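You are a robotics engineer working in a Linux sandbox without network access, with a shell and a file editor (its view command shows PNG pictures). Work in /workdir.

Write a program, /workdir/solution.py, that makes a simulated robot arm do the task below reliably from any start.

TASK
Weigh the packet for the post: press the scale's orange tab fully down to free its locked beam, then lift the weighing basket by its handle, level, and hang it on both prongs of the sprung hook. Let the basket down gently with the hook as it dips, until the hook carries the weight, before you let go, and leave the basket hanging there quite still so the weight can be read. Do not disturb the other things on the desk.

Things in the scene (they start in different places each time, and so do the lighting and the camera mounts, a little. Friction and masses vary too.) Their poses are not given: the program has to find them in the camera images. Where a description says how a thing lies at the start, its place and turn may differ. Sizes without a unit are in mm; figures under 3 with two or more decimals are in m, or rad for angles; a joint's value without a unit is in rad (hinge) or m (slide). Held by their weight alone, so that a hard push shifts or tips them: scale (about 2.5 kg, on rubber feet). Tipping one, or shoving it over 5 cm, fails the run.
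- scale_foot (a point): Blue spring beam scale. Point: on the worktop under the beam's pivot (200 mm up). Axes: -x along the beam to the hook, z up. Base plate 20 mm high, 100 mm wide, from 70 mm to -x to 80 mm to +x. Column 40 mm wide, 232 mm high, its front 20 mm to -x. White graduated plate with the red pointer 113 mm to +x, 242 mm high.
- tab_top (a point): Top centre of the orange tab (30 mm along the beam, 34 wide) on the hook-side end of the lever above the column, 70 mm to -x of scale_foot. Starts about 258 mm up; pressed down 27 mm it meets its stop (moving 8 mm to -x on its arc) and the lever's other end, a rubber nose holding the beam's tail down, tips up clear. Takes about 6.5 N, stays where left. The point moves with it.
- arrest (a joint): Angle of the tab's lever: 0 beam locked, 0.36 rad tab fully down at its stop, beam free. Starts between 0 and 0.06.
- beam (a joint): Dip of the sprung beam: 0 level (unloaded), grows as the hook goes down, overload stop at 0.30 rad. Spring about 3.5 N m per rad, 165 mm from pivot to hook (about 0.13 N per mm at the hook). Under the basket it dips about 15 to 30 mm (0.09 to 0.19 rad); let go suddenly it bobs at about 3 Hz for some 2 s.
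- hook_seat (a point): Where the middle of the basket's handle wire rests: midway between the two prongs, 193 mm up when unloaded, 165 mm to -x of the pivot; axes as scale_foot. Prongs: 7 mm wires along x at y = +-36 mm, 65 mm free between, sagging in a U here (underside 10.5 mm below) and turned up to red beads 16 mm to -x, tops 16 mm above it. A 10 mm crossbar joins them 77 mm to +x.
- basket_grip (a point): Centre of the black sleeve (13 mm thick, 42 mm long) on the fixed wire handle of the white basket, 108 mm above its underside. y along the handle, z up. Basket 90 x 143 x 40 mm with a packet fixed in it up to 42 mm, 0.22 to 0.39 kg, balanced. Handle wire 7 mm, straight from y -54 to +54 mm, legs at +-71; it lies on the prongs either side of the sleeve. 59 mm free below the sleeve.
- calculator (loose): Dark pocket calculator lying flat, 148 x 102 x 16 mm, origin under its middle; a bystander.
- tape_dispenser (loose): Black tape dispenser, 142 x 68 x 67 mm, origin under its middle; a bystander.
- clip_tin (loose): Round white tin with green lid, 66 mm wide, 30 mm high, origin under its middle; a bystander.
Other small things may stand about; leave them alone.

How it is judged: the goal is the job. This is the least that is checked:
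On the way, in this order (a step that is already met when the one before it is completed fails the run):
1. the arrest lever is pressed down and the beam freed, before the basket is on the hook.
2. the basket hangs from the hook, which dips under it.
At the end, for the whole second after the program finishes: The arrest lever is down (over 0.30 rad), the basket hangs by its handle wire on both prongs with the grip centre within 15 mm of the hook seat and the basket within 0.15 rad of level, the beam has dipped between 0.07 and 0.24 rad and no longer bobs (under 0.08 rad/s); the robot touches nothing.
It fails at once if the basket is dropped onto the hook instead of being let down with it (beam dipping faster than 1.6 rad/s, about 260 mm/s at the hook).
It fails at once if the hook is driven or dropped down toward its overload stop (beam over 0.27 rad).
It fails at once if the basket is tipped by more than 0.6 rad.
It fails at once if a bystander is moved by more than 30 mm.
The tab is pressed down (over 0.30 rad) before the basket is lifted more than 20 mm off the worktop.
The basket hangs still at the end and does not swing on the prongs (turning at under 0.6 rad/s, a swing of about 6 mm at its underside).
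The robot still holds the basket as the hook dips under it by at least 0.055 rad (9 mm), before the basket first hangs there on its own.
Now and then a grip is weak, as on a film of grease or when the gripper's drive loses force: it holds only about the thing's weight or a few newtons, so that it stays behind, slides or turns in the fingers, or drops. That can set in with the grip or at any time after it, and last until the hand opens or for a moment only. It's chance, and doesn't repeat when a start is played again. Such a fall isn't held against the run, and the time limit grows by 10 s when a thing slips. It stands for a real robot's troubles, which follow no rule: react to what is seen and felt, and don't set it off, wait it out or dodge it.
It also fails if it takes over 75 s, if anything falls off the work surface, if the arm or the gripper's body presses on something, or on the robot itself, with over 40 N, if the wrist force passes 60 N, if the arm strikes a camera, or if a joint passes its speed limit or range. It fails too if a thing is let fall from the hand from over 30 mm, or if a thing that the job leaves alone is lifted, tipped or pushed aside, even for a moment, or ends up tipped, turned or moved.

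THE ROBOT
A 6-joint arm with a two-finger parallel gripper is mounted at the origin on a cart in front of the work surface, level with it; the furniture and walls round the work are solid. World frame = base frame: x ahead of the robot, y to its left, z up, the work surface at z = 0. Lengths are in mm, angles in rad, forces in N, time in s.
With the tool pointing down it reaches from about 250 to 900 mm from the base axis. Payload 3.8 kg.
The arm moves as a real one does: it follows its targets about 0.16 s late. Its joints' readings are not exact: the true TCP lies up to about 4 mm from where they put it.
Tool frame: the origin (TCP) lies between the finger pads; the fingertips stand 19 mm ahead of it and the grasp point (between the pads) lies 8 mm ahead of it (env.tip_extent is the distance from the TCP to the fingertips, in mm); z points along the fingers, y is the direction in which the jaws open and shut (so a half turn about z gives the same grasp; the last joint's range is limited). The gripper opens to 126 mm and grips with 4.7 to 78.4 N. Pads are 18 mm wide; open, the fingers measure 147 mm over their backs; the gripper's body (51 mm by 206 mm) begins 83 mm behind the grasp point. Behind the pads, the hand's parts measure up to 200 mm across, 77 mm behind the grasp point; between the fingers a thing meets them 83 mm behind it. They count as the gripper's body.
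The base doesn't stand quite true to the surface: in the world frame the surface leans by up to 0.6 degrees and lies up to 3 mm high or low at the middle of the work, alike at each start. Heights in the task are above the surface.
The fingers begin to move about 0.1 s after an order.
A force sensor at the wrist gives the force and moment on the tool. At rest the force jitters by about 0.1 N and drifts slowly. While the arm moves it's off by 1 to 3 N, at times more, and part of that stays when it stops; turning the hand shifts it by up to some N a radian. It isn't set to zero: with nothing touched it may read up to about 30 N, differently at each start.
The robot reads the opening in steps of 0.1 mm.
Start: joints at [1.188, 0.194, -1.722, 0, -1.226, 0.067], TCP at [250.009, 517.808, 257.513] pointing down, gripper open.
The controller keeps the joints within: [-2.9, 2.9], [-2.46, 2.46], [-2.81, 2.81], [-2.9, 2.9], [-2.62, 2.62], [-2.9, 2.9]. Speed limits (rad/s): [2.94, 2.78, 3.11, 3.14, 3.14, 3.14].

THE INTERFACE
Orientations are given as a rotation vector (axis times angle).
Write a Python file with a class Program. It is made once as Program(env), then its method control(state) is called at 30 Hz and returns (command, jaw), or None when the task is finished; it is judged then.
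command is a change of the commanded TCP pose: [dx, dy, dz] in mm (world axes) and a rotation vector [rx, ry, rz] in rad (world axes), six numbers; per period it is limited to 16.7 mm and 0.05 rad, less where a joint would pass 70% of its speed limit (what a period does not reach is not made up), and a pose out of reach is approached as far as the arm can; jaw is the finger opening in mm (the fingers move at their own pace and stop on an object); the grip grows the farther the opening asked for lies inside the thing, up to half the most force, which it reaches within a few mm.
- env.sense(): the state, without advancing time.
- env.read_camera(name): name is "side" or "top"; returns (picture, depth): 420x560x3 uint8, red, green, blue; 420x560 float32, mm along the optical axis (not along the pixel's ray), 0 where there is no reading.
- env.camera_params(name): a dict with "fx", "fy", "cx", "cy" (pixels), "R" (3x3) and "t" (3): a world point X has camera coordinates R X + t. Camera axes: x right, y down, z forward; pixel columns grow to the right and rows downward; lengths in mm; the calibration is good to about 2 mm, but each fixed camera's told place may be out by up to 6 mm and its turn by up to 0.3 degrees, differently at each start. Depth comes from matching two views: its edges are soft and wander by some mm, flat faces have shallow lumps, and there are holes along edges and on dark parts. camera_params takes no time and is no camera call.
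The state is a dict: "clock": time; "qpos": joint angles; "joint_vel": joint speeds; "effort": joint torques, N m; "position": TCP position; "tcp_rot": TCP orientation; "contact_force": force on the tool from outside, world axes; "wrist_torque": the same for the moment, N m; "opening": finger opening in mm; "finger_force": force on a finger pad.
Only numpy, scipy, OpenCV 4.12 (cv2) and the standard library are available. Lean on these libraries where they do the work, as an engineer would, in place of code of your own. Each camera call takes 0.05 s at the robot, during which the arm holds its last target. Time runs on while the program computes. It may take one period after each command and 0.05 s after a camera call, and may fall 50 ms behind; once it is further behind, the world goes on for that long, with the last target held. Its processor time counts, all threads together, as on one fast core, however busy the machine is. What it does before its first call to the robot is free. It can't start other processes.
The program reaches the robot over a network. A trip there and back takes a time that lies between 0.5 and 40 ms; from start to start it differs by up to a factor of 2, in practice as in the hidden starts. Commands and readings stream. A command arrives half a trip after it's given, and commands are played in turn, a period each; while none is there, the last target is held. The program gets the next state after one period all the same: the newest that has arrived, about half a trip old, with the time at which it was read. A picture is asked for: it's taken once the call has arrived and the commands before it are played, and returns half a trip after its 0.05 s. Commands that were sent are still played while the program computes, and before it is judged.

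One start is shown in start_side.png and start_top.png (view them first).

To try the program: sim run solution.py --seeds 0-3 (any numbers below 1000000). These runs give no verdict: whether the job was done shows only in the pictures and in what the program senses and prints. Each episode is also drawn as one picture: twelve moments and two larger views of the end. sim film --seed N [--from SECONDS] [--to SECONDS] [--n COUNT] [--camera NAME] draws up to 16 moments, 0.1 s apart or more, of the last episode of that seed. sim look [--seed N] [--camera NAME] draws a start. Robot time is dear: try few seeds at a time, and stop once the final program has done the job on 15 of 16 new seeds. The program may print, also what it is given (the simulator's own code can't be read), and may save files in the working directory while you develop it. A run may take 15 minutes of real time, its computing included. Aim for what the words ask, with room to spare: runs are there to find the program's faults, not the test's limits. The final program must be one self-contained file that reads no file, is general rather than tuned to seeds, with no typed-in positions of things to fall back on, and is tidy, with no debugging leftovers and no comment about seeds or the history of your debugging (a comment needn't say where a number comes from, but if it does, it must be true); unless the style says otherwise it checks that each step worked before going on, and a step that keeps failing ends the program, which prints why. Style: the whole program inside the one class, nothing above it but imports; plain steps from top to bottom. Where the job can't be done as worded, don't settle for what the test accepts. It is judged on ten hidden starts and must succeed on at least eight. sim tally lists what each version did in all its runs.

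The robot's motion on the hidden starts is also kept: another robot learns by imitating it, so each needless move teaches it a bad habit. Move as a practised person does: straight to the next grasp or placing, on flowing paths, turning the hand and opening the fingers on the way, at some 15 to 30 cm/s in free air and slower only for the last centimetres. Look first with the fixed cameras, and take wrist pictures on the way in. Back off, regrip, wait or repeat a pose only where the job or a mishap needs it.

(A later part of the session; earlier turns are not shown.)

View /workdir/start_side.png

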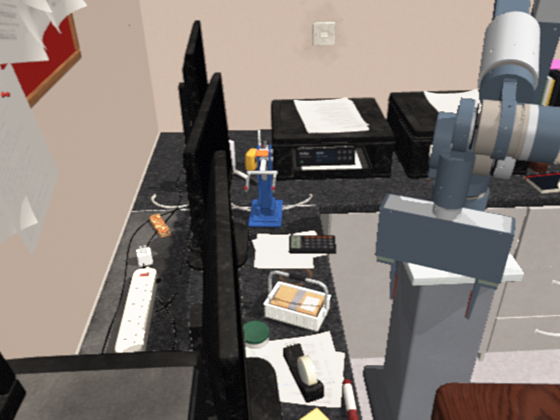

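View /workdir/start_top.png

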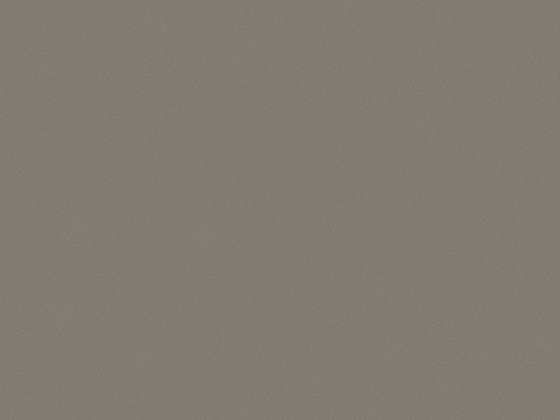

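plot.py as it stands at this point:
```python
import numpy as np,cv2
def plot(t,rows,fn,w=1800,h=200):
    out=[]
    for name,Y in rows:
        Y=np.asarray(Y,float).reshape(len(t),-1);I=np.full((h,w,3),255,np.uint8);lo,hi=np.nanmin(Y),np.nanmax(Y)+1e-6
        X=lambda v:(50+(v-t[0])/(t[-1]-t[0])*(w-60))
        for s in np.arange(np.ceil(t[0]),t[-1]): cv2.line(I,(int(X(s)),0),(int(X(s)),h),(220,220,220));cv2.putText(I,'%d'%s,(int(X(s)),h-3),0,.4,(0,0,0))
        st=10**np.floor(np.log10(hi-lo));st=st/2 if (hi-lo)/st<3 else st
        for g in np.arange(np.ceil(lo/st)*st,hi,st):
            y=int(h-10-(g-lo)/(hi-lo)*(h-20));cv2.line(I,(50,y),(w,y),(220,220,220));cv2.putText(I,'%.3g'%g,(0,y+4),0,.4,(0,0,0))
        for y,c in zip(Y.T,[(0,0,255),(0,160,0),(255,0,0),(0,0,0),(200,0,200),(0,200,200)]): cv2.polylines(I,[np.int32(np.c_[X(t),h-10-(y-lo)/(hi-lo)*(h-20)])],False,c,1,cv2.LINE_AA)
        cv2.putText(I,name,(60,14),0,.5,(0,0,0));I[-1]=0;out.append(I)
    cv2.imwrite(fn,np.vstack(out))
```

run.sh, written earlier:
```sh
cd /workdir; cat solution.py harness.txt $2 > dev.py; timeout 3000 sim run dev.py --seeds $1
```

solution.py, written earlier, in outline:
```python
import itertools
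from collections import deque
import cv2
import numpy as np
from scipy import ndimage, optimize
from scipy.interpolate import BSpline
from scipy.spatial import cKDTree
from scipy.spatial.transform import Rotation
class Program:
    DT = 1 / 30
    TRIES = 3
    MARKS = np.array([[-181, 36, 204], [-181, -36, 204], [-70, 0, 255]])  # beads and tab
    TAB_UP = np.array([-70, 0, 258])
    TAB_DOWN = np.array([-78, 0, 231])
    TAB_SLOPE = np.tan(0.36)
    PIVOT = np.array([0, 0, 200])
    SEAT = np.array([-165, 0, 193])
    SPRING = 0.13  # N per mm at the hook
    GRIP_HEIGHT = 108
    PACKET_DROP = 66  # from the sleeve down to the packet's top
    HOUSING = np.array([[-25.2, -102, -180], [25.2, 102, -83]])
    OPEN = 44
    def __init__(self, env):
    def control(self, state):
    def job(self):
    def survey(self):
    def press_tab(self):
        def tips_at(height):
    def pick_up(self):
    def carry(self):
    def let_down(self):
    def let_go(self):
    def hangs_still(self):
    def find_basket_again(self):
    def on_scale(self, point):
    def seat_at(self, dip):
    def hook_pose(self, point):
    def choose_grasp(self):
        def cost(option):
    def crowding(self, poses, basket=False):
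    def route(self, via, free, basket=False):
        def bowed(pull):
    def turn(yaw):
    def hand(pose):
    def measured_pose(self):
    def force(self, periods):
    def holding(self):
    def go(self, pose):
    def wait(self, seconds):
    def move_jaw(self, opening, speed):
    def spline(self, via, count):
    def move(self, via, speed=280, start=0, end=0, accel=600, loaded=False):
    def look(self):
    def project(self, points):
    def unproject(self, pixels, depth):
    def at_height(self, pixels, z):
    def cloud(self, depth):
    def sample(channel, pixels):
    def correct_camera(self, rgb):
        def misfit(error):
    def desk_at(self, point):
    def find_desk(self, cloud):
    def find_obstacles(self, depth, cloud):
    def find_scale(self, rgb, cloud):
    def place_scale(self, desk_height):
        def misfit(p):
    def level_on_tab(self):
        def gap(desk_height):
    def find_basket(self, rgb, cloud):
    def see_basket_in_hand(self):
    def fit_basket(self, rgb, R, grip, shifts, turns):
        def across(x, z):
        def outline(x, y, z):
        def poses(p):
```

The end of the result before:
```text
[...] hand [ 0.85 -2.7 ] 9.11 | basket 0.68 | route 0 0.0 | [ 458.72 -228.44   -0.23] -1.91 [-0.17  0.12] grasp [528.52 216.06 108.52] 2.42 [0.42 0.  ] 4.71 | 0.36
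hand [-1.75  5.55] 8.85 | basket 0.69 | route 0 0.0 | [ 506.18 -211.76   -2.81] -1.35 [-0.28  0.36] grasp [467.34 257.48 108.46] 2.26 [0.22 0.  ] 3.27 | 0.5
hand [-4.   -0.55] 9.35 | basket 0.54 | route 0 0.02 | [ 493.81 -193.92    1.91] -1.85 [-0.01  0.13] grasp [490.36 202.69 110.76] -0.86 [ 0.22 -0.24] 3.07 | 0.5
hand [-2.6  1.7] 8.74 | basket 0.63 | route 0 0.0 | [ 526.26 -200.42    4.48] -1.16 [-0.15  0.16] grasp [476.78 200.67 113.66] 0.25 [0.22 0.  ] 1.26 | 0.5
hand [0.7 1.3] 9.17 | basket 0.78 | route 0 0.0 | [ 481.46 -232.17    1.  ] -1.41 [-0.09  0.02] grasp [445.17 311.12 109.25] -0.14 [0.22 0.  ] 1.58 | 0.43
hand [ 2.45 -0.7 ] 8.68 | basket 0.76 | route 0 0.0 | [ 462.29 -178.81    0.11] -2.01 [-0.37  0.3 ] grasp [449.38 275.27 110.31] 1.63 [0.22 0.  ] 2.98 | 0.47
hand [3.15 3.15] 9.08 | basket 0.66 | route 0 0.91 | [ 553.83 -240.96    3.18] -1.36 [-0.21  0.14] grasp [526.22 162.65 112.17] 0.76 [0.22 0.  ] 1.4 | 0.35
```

```bash
cd /workdir; bash run.sh 0; cat > pl.py <<'E'
import pickle,numpy as np,sys,glob,os,cv2
from plot import plot
from solution import Program
f='d/r%s.pkl'%sys.argv[1] if len(sys.argv)>1 and sys.argv[1]!='-' else max(glob.glob('d/r*.pkl'),key=os.path.getmtime)
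L,S,E,cam,foot,yaw=pickle.load(open(f,'rb'))
if len(sys.argv)>2: L=[l for l in L if float(sys.argv[2])<=l[2]['clock']<=float(sys.argv[3])]
t=np.array([l[2]['clock'] for l in L]);g=lambda k:np.array([l[2][k] for l in L]);R=Program.turn(yaw)
X=(g('position')-foot)@R;C=(np.array([l[0][:3] for l in L])-foot)@R
plot(t,[('pos',X-X[0]*(len(sys.argv)>2)),('err',np.clip(X-C,-8,8)),('speed',np.linalg.norm(np.gradient(X,t,axis=0),axis=1)),('F',(g('contact_force')-g('contact_force')[0])@R),('T',(g('wrist_torque')-g('wrist_torque')[0])@R),('open',np.clip(np.c_[g('opening'),[l[1] for l in L],g('finger_force')],0,50)),('qv',g('joint_vel'))],'a.png')
E
python3 pl.py
```

```text
seed 0: ran (18.45 s, 0.36 s of it while the program computed)
  peaks (forces smoothed over 0.04 s; joint_speed as a share of its limit): {'wrist_N': 31.32, 'joint_speed': 0.53}
  printed:
    0.07 hand [1.15 4.55] 9.717
    0.21 basket 0.577
    0.21 route 0 0.0
    5.08 stop
    5.28 press 13.198 27.436 [-1.67 13.59 18.78]
    5.28 hand [-1.55  0.3 ] 8.18
    5.28 before [ 491.47 -233.23    4.26] -1.448 [497.44 179.21 113.05]
    5.34 desk [-0.16  0.09] 3.662 -0.296
    5.34 after [ 487.   -243.81   -0.3 ] -1.452 [494.95 170.97 108.34]
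    5.34 grasp [494.95 170.97 108.34] -0.764 [ 0.22 -0.24] 3.207
    5.34 route 0 0.0
    8.41 at basket
    9.14 closed [-0.67 -0.09  2.52] 11.952
    9.78 weight 2.644
    9.78 route 0 0.0
    11.96 in hand [ 0.61 -0.    2.98] [-0.02 -0.01 -0.  ] 0.477
    12.76 lower
    14.09 down 17.436 [ 0.09 -1.57  2.56]
    15.22 released [-0.29  1.85 -0.13]
    15.97 hang [-162.59    0.81  175.84] [-0.01 -0.03  0.  ] 0.492
    16.15 hang [-162.59    0.89  175.99] [ 0.02 -0.02 -0.  ] 0.482
    16.32 hang [-162.59    1.15  175.57] [-0.02 -0.02 -0.  ] 0.498
    16.56 hang [-162.59    0.85  175.79] [-0.02 -0.02 -0.  ] 0.494
    16.79 hang [-162.59    0.84  175.67] [ 0.01 -0.02 -0.  ] 0.483
    17.02 hang [-162.59    0.79  175.74] [-0.02 -0.02  0.  ] 0.502
    The basket hangs still on the hook.
    KEY 47585
seed 0 drawn, picture: /workdir/pics/film_18_0.png
1 run
```

View /workdir/pics/film_18_0.png

View /workdir/a.png

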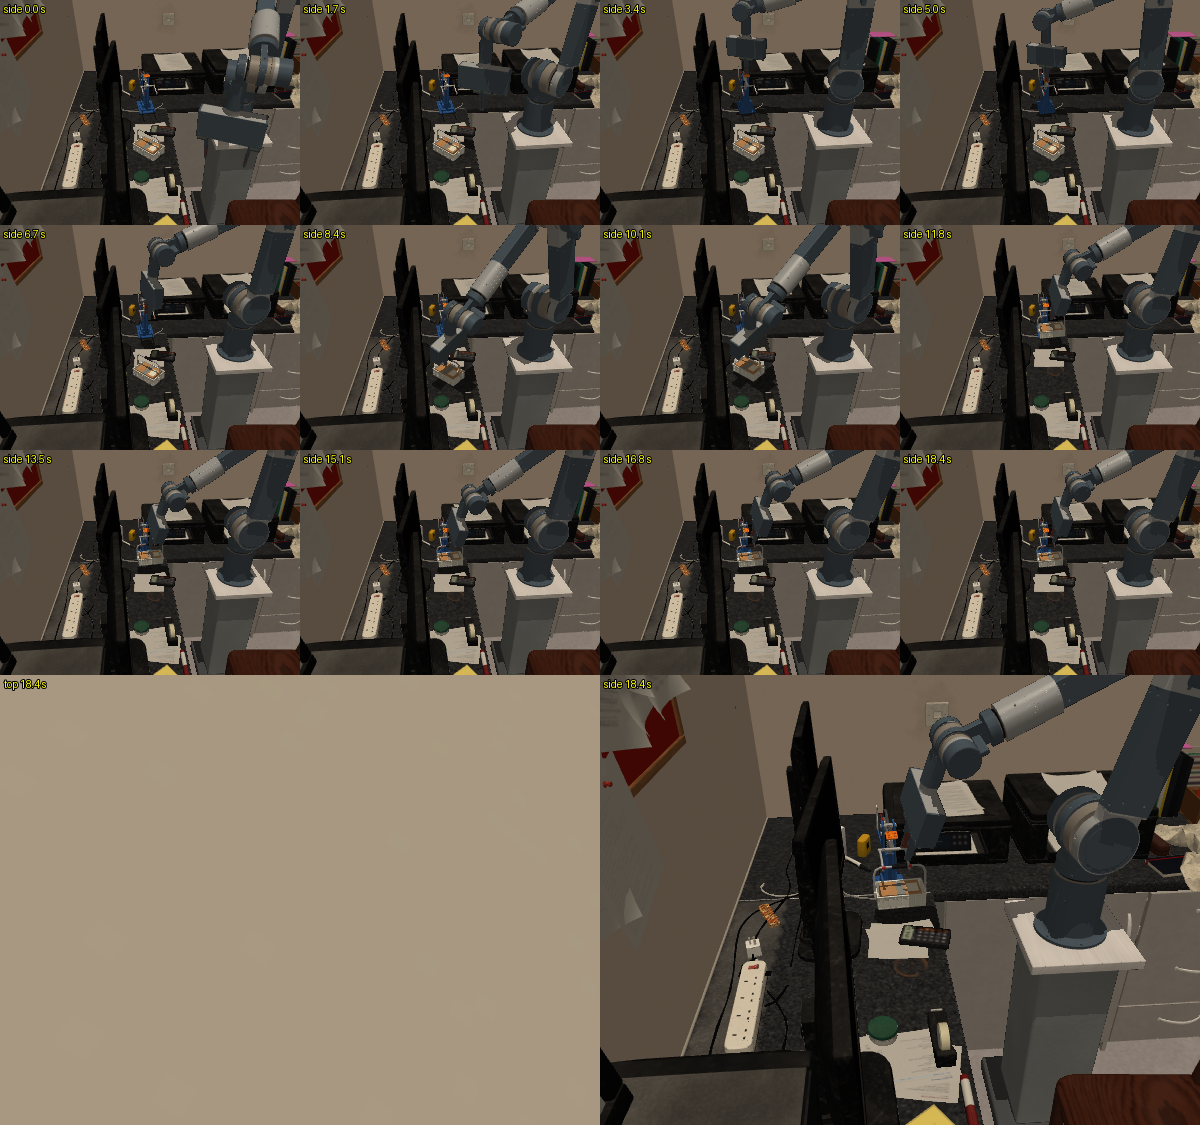

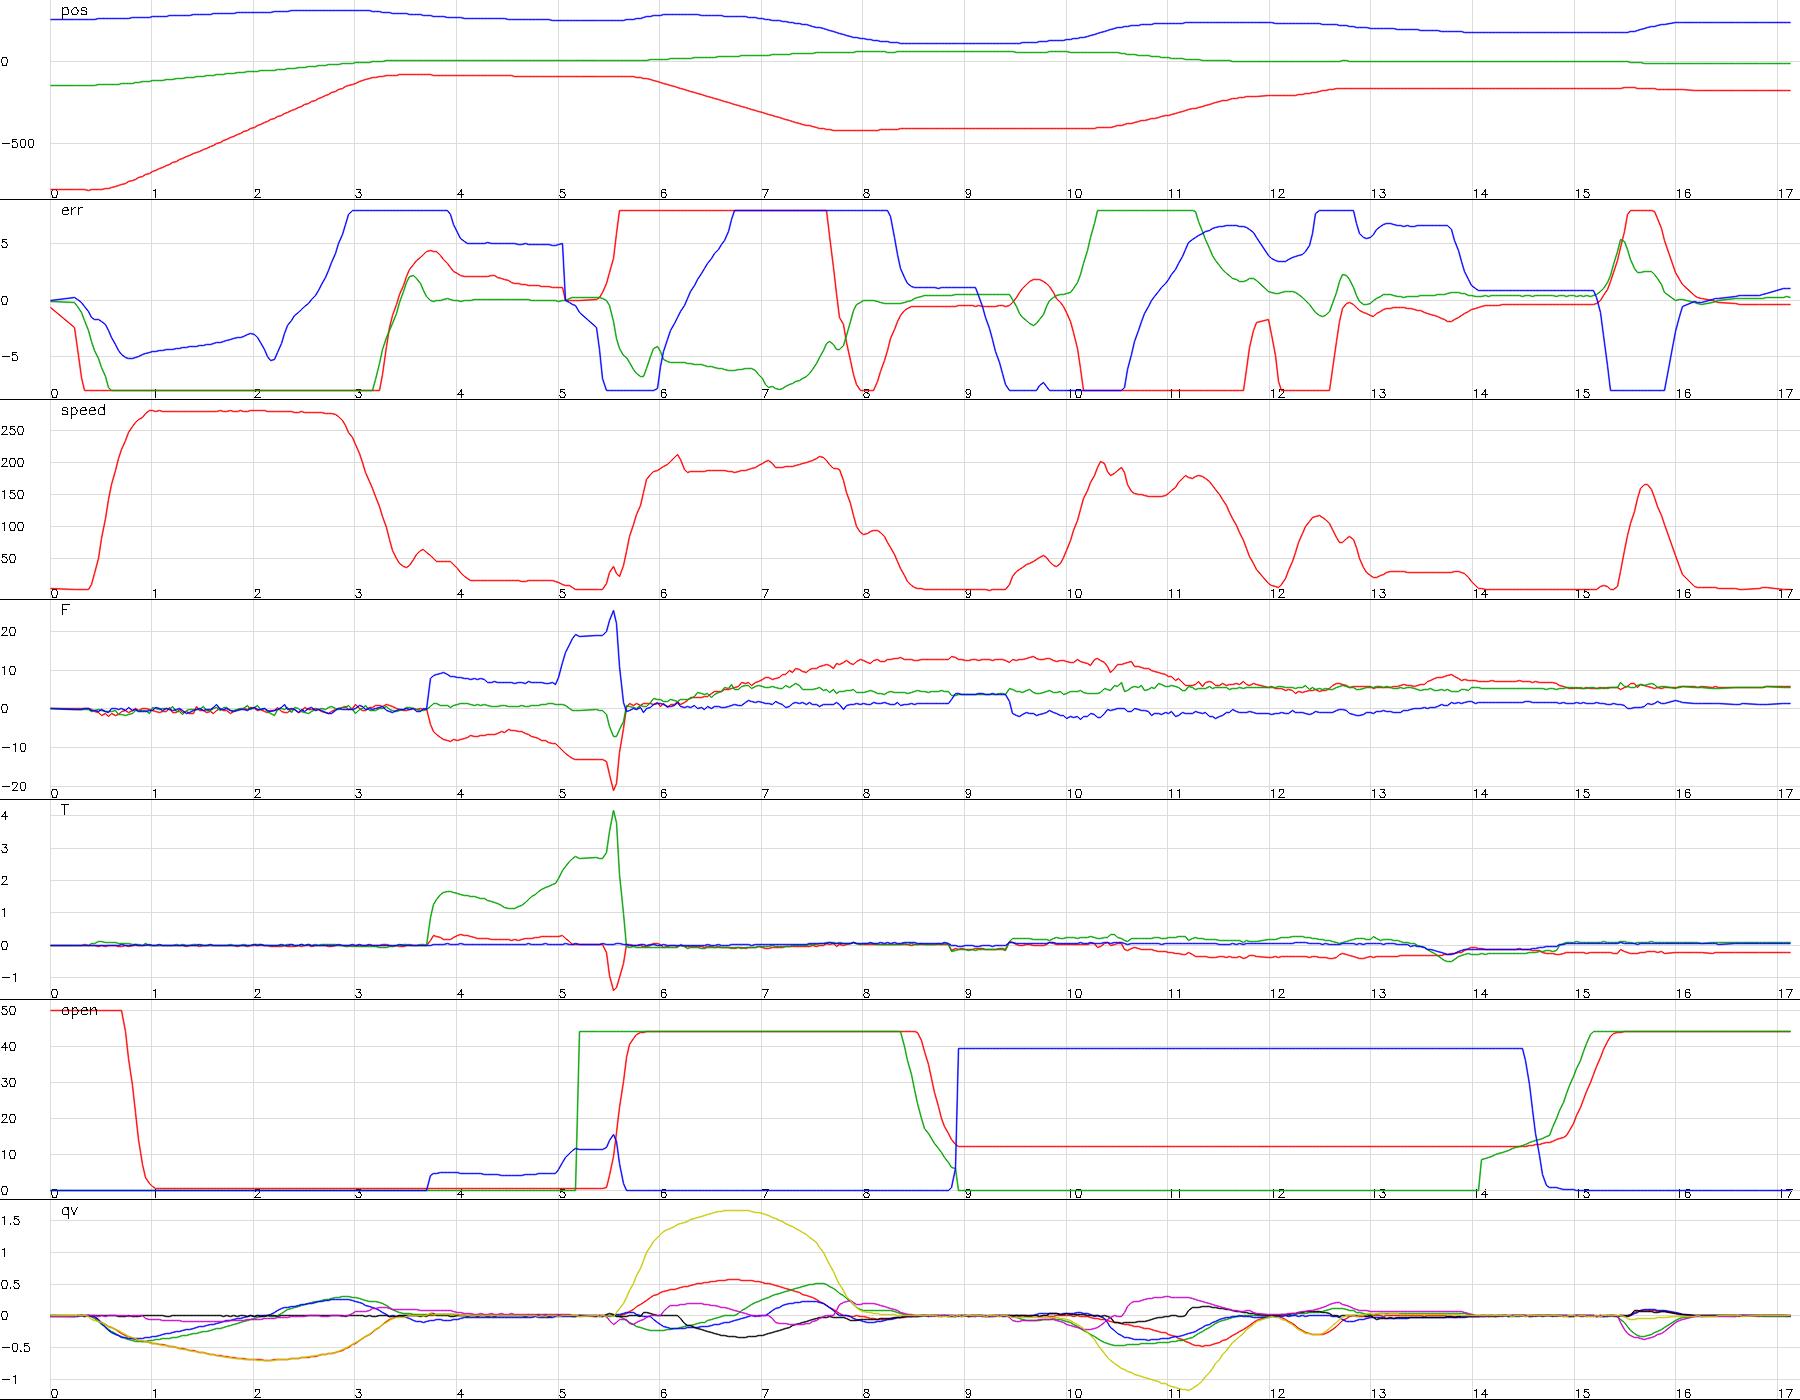

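```bash
cd /workdir; python3 pl.py - 12.5 15.6; cat > sh.py <<'E'
import pickle,numpy as np,sys,glob,os,cv2
from solution import Program
np.set_printoptions(precision=2,suppress=True,linewidth=200)
fs=['d/r%s.pkl'%a for a in sys.argv[1:]] or [max(glob.glob('d/r*.pkl'),key=os.path.getmtime)]
rows=[]
for f in fs:
    L,S,E,cam,foot,yaw=pickle.load(open(f,'rb'));T=[]
    def px(X,s):
        c=s[2]@X+s[3];return np.array([c[0]/c[2]*cam['fx']+cam['cx'],c[1]/c[2]*cam['fy']+cam['cy']])
    c=px(foot+Program.turn(yaw)@[-165,0,180],S[-1])
    for s in (S[1],S[2],S[-1]): T.append(cv2.resize(cv2.getRectSubPix(s[0][0],(100,100),tuple(c))[...,::-1],None,fx=6,fy=6,interpolation=cv2.INTER_CUBIC))
    rows.append(np.hstack(T))
    c=px(foot+Program.turn(yaw)@[-162,0,100],S[-1])
    G=[cv2.cvtColor(s[0][0],7) for s in S[3:]]
    print([(round(s[1]['clock'],2),(cv2.calcOpticalFlowPyrLK(G[0],g,np.float32([c]),None,winSize=(45,17),maxLevel=0)[0][0]-c).round(2).tolist()) for g,s in zip(G,S[3:])])
cv2.imwrite('b.png',np.vstack(rows))
E
python3 sh.py
```

View /workdir/b.png

View /workdir/a.png

```text
[(15.97, [-0.0, 0.0]), (16.15, [0.0, 0.02]), (16.32, [0.05, -0.02]), (16.51, [-0.0, -0.03]), (16.73, [0.02, 0.02]), (16.98, [0.01, -0.04])]
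```

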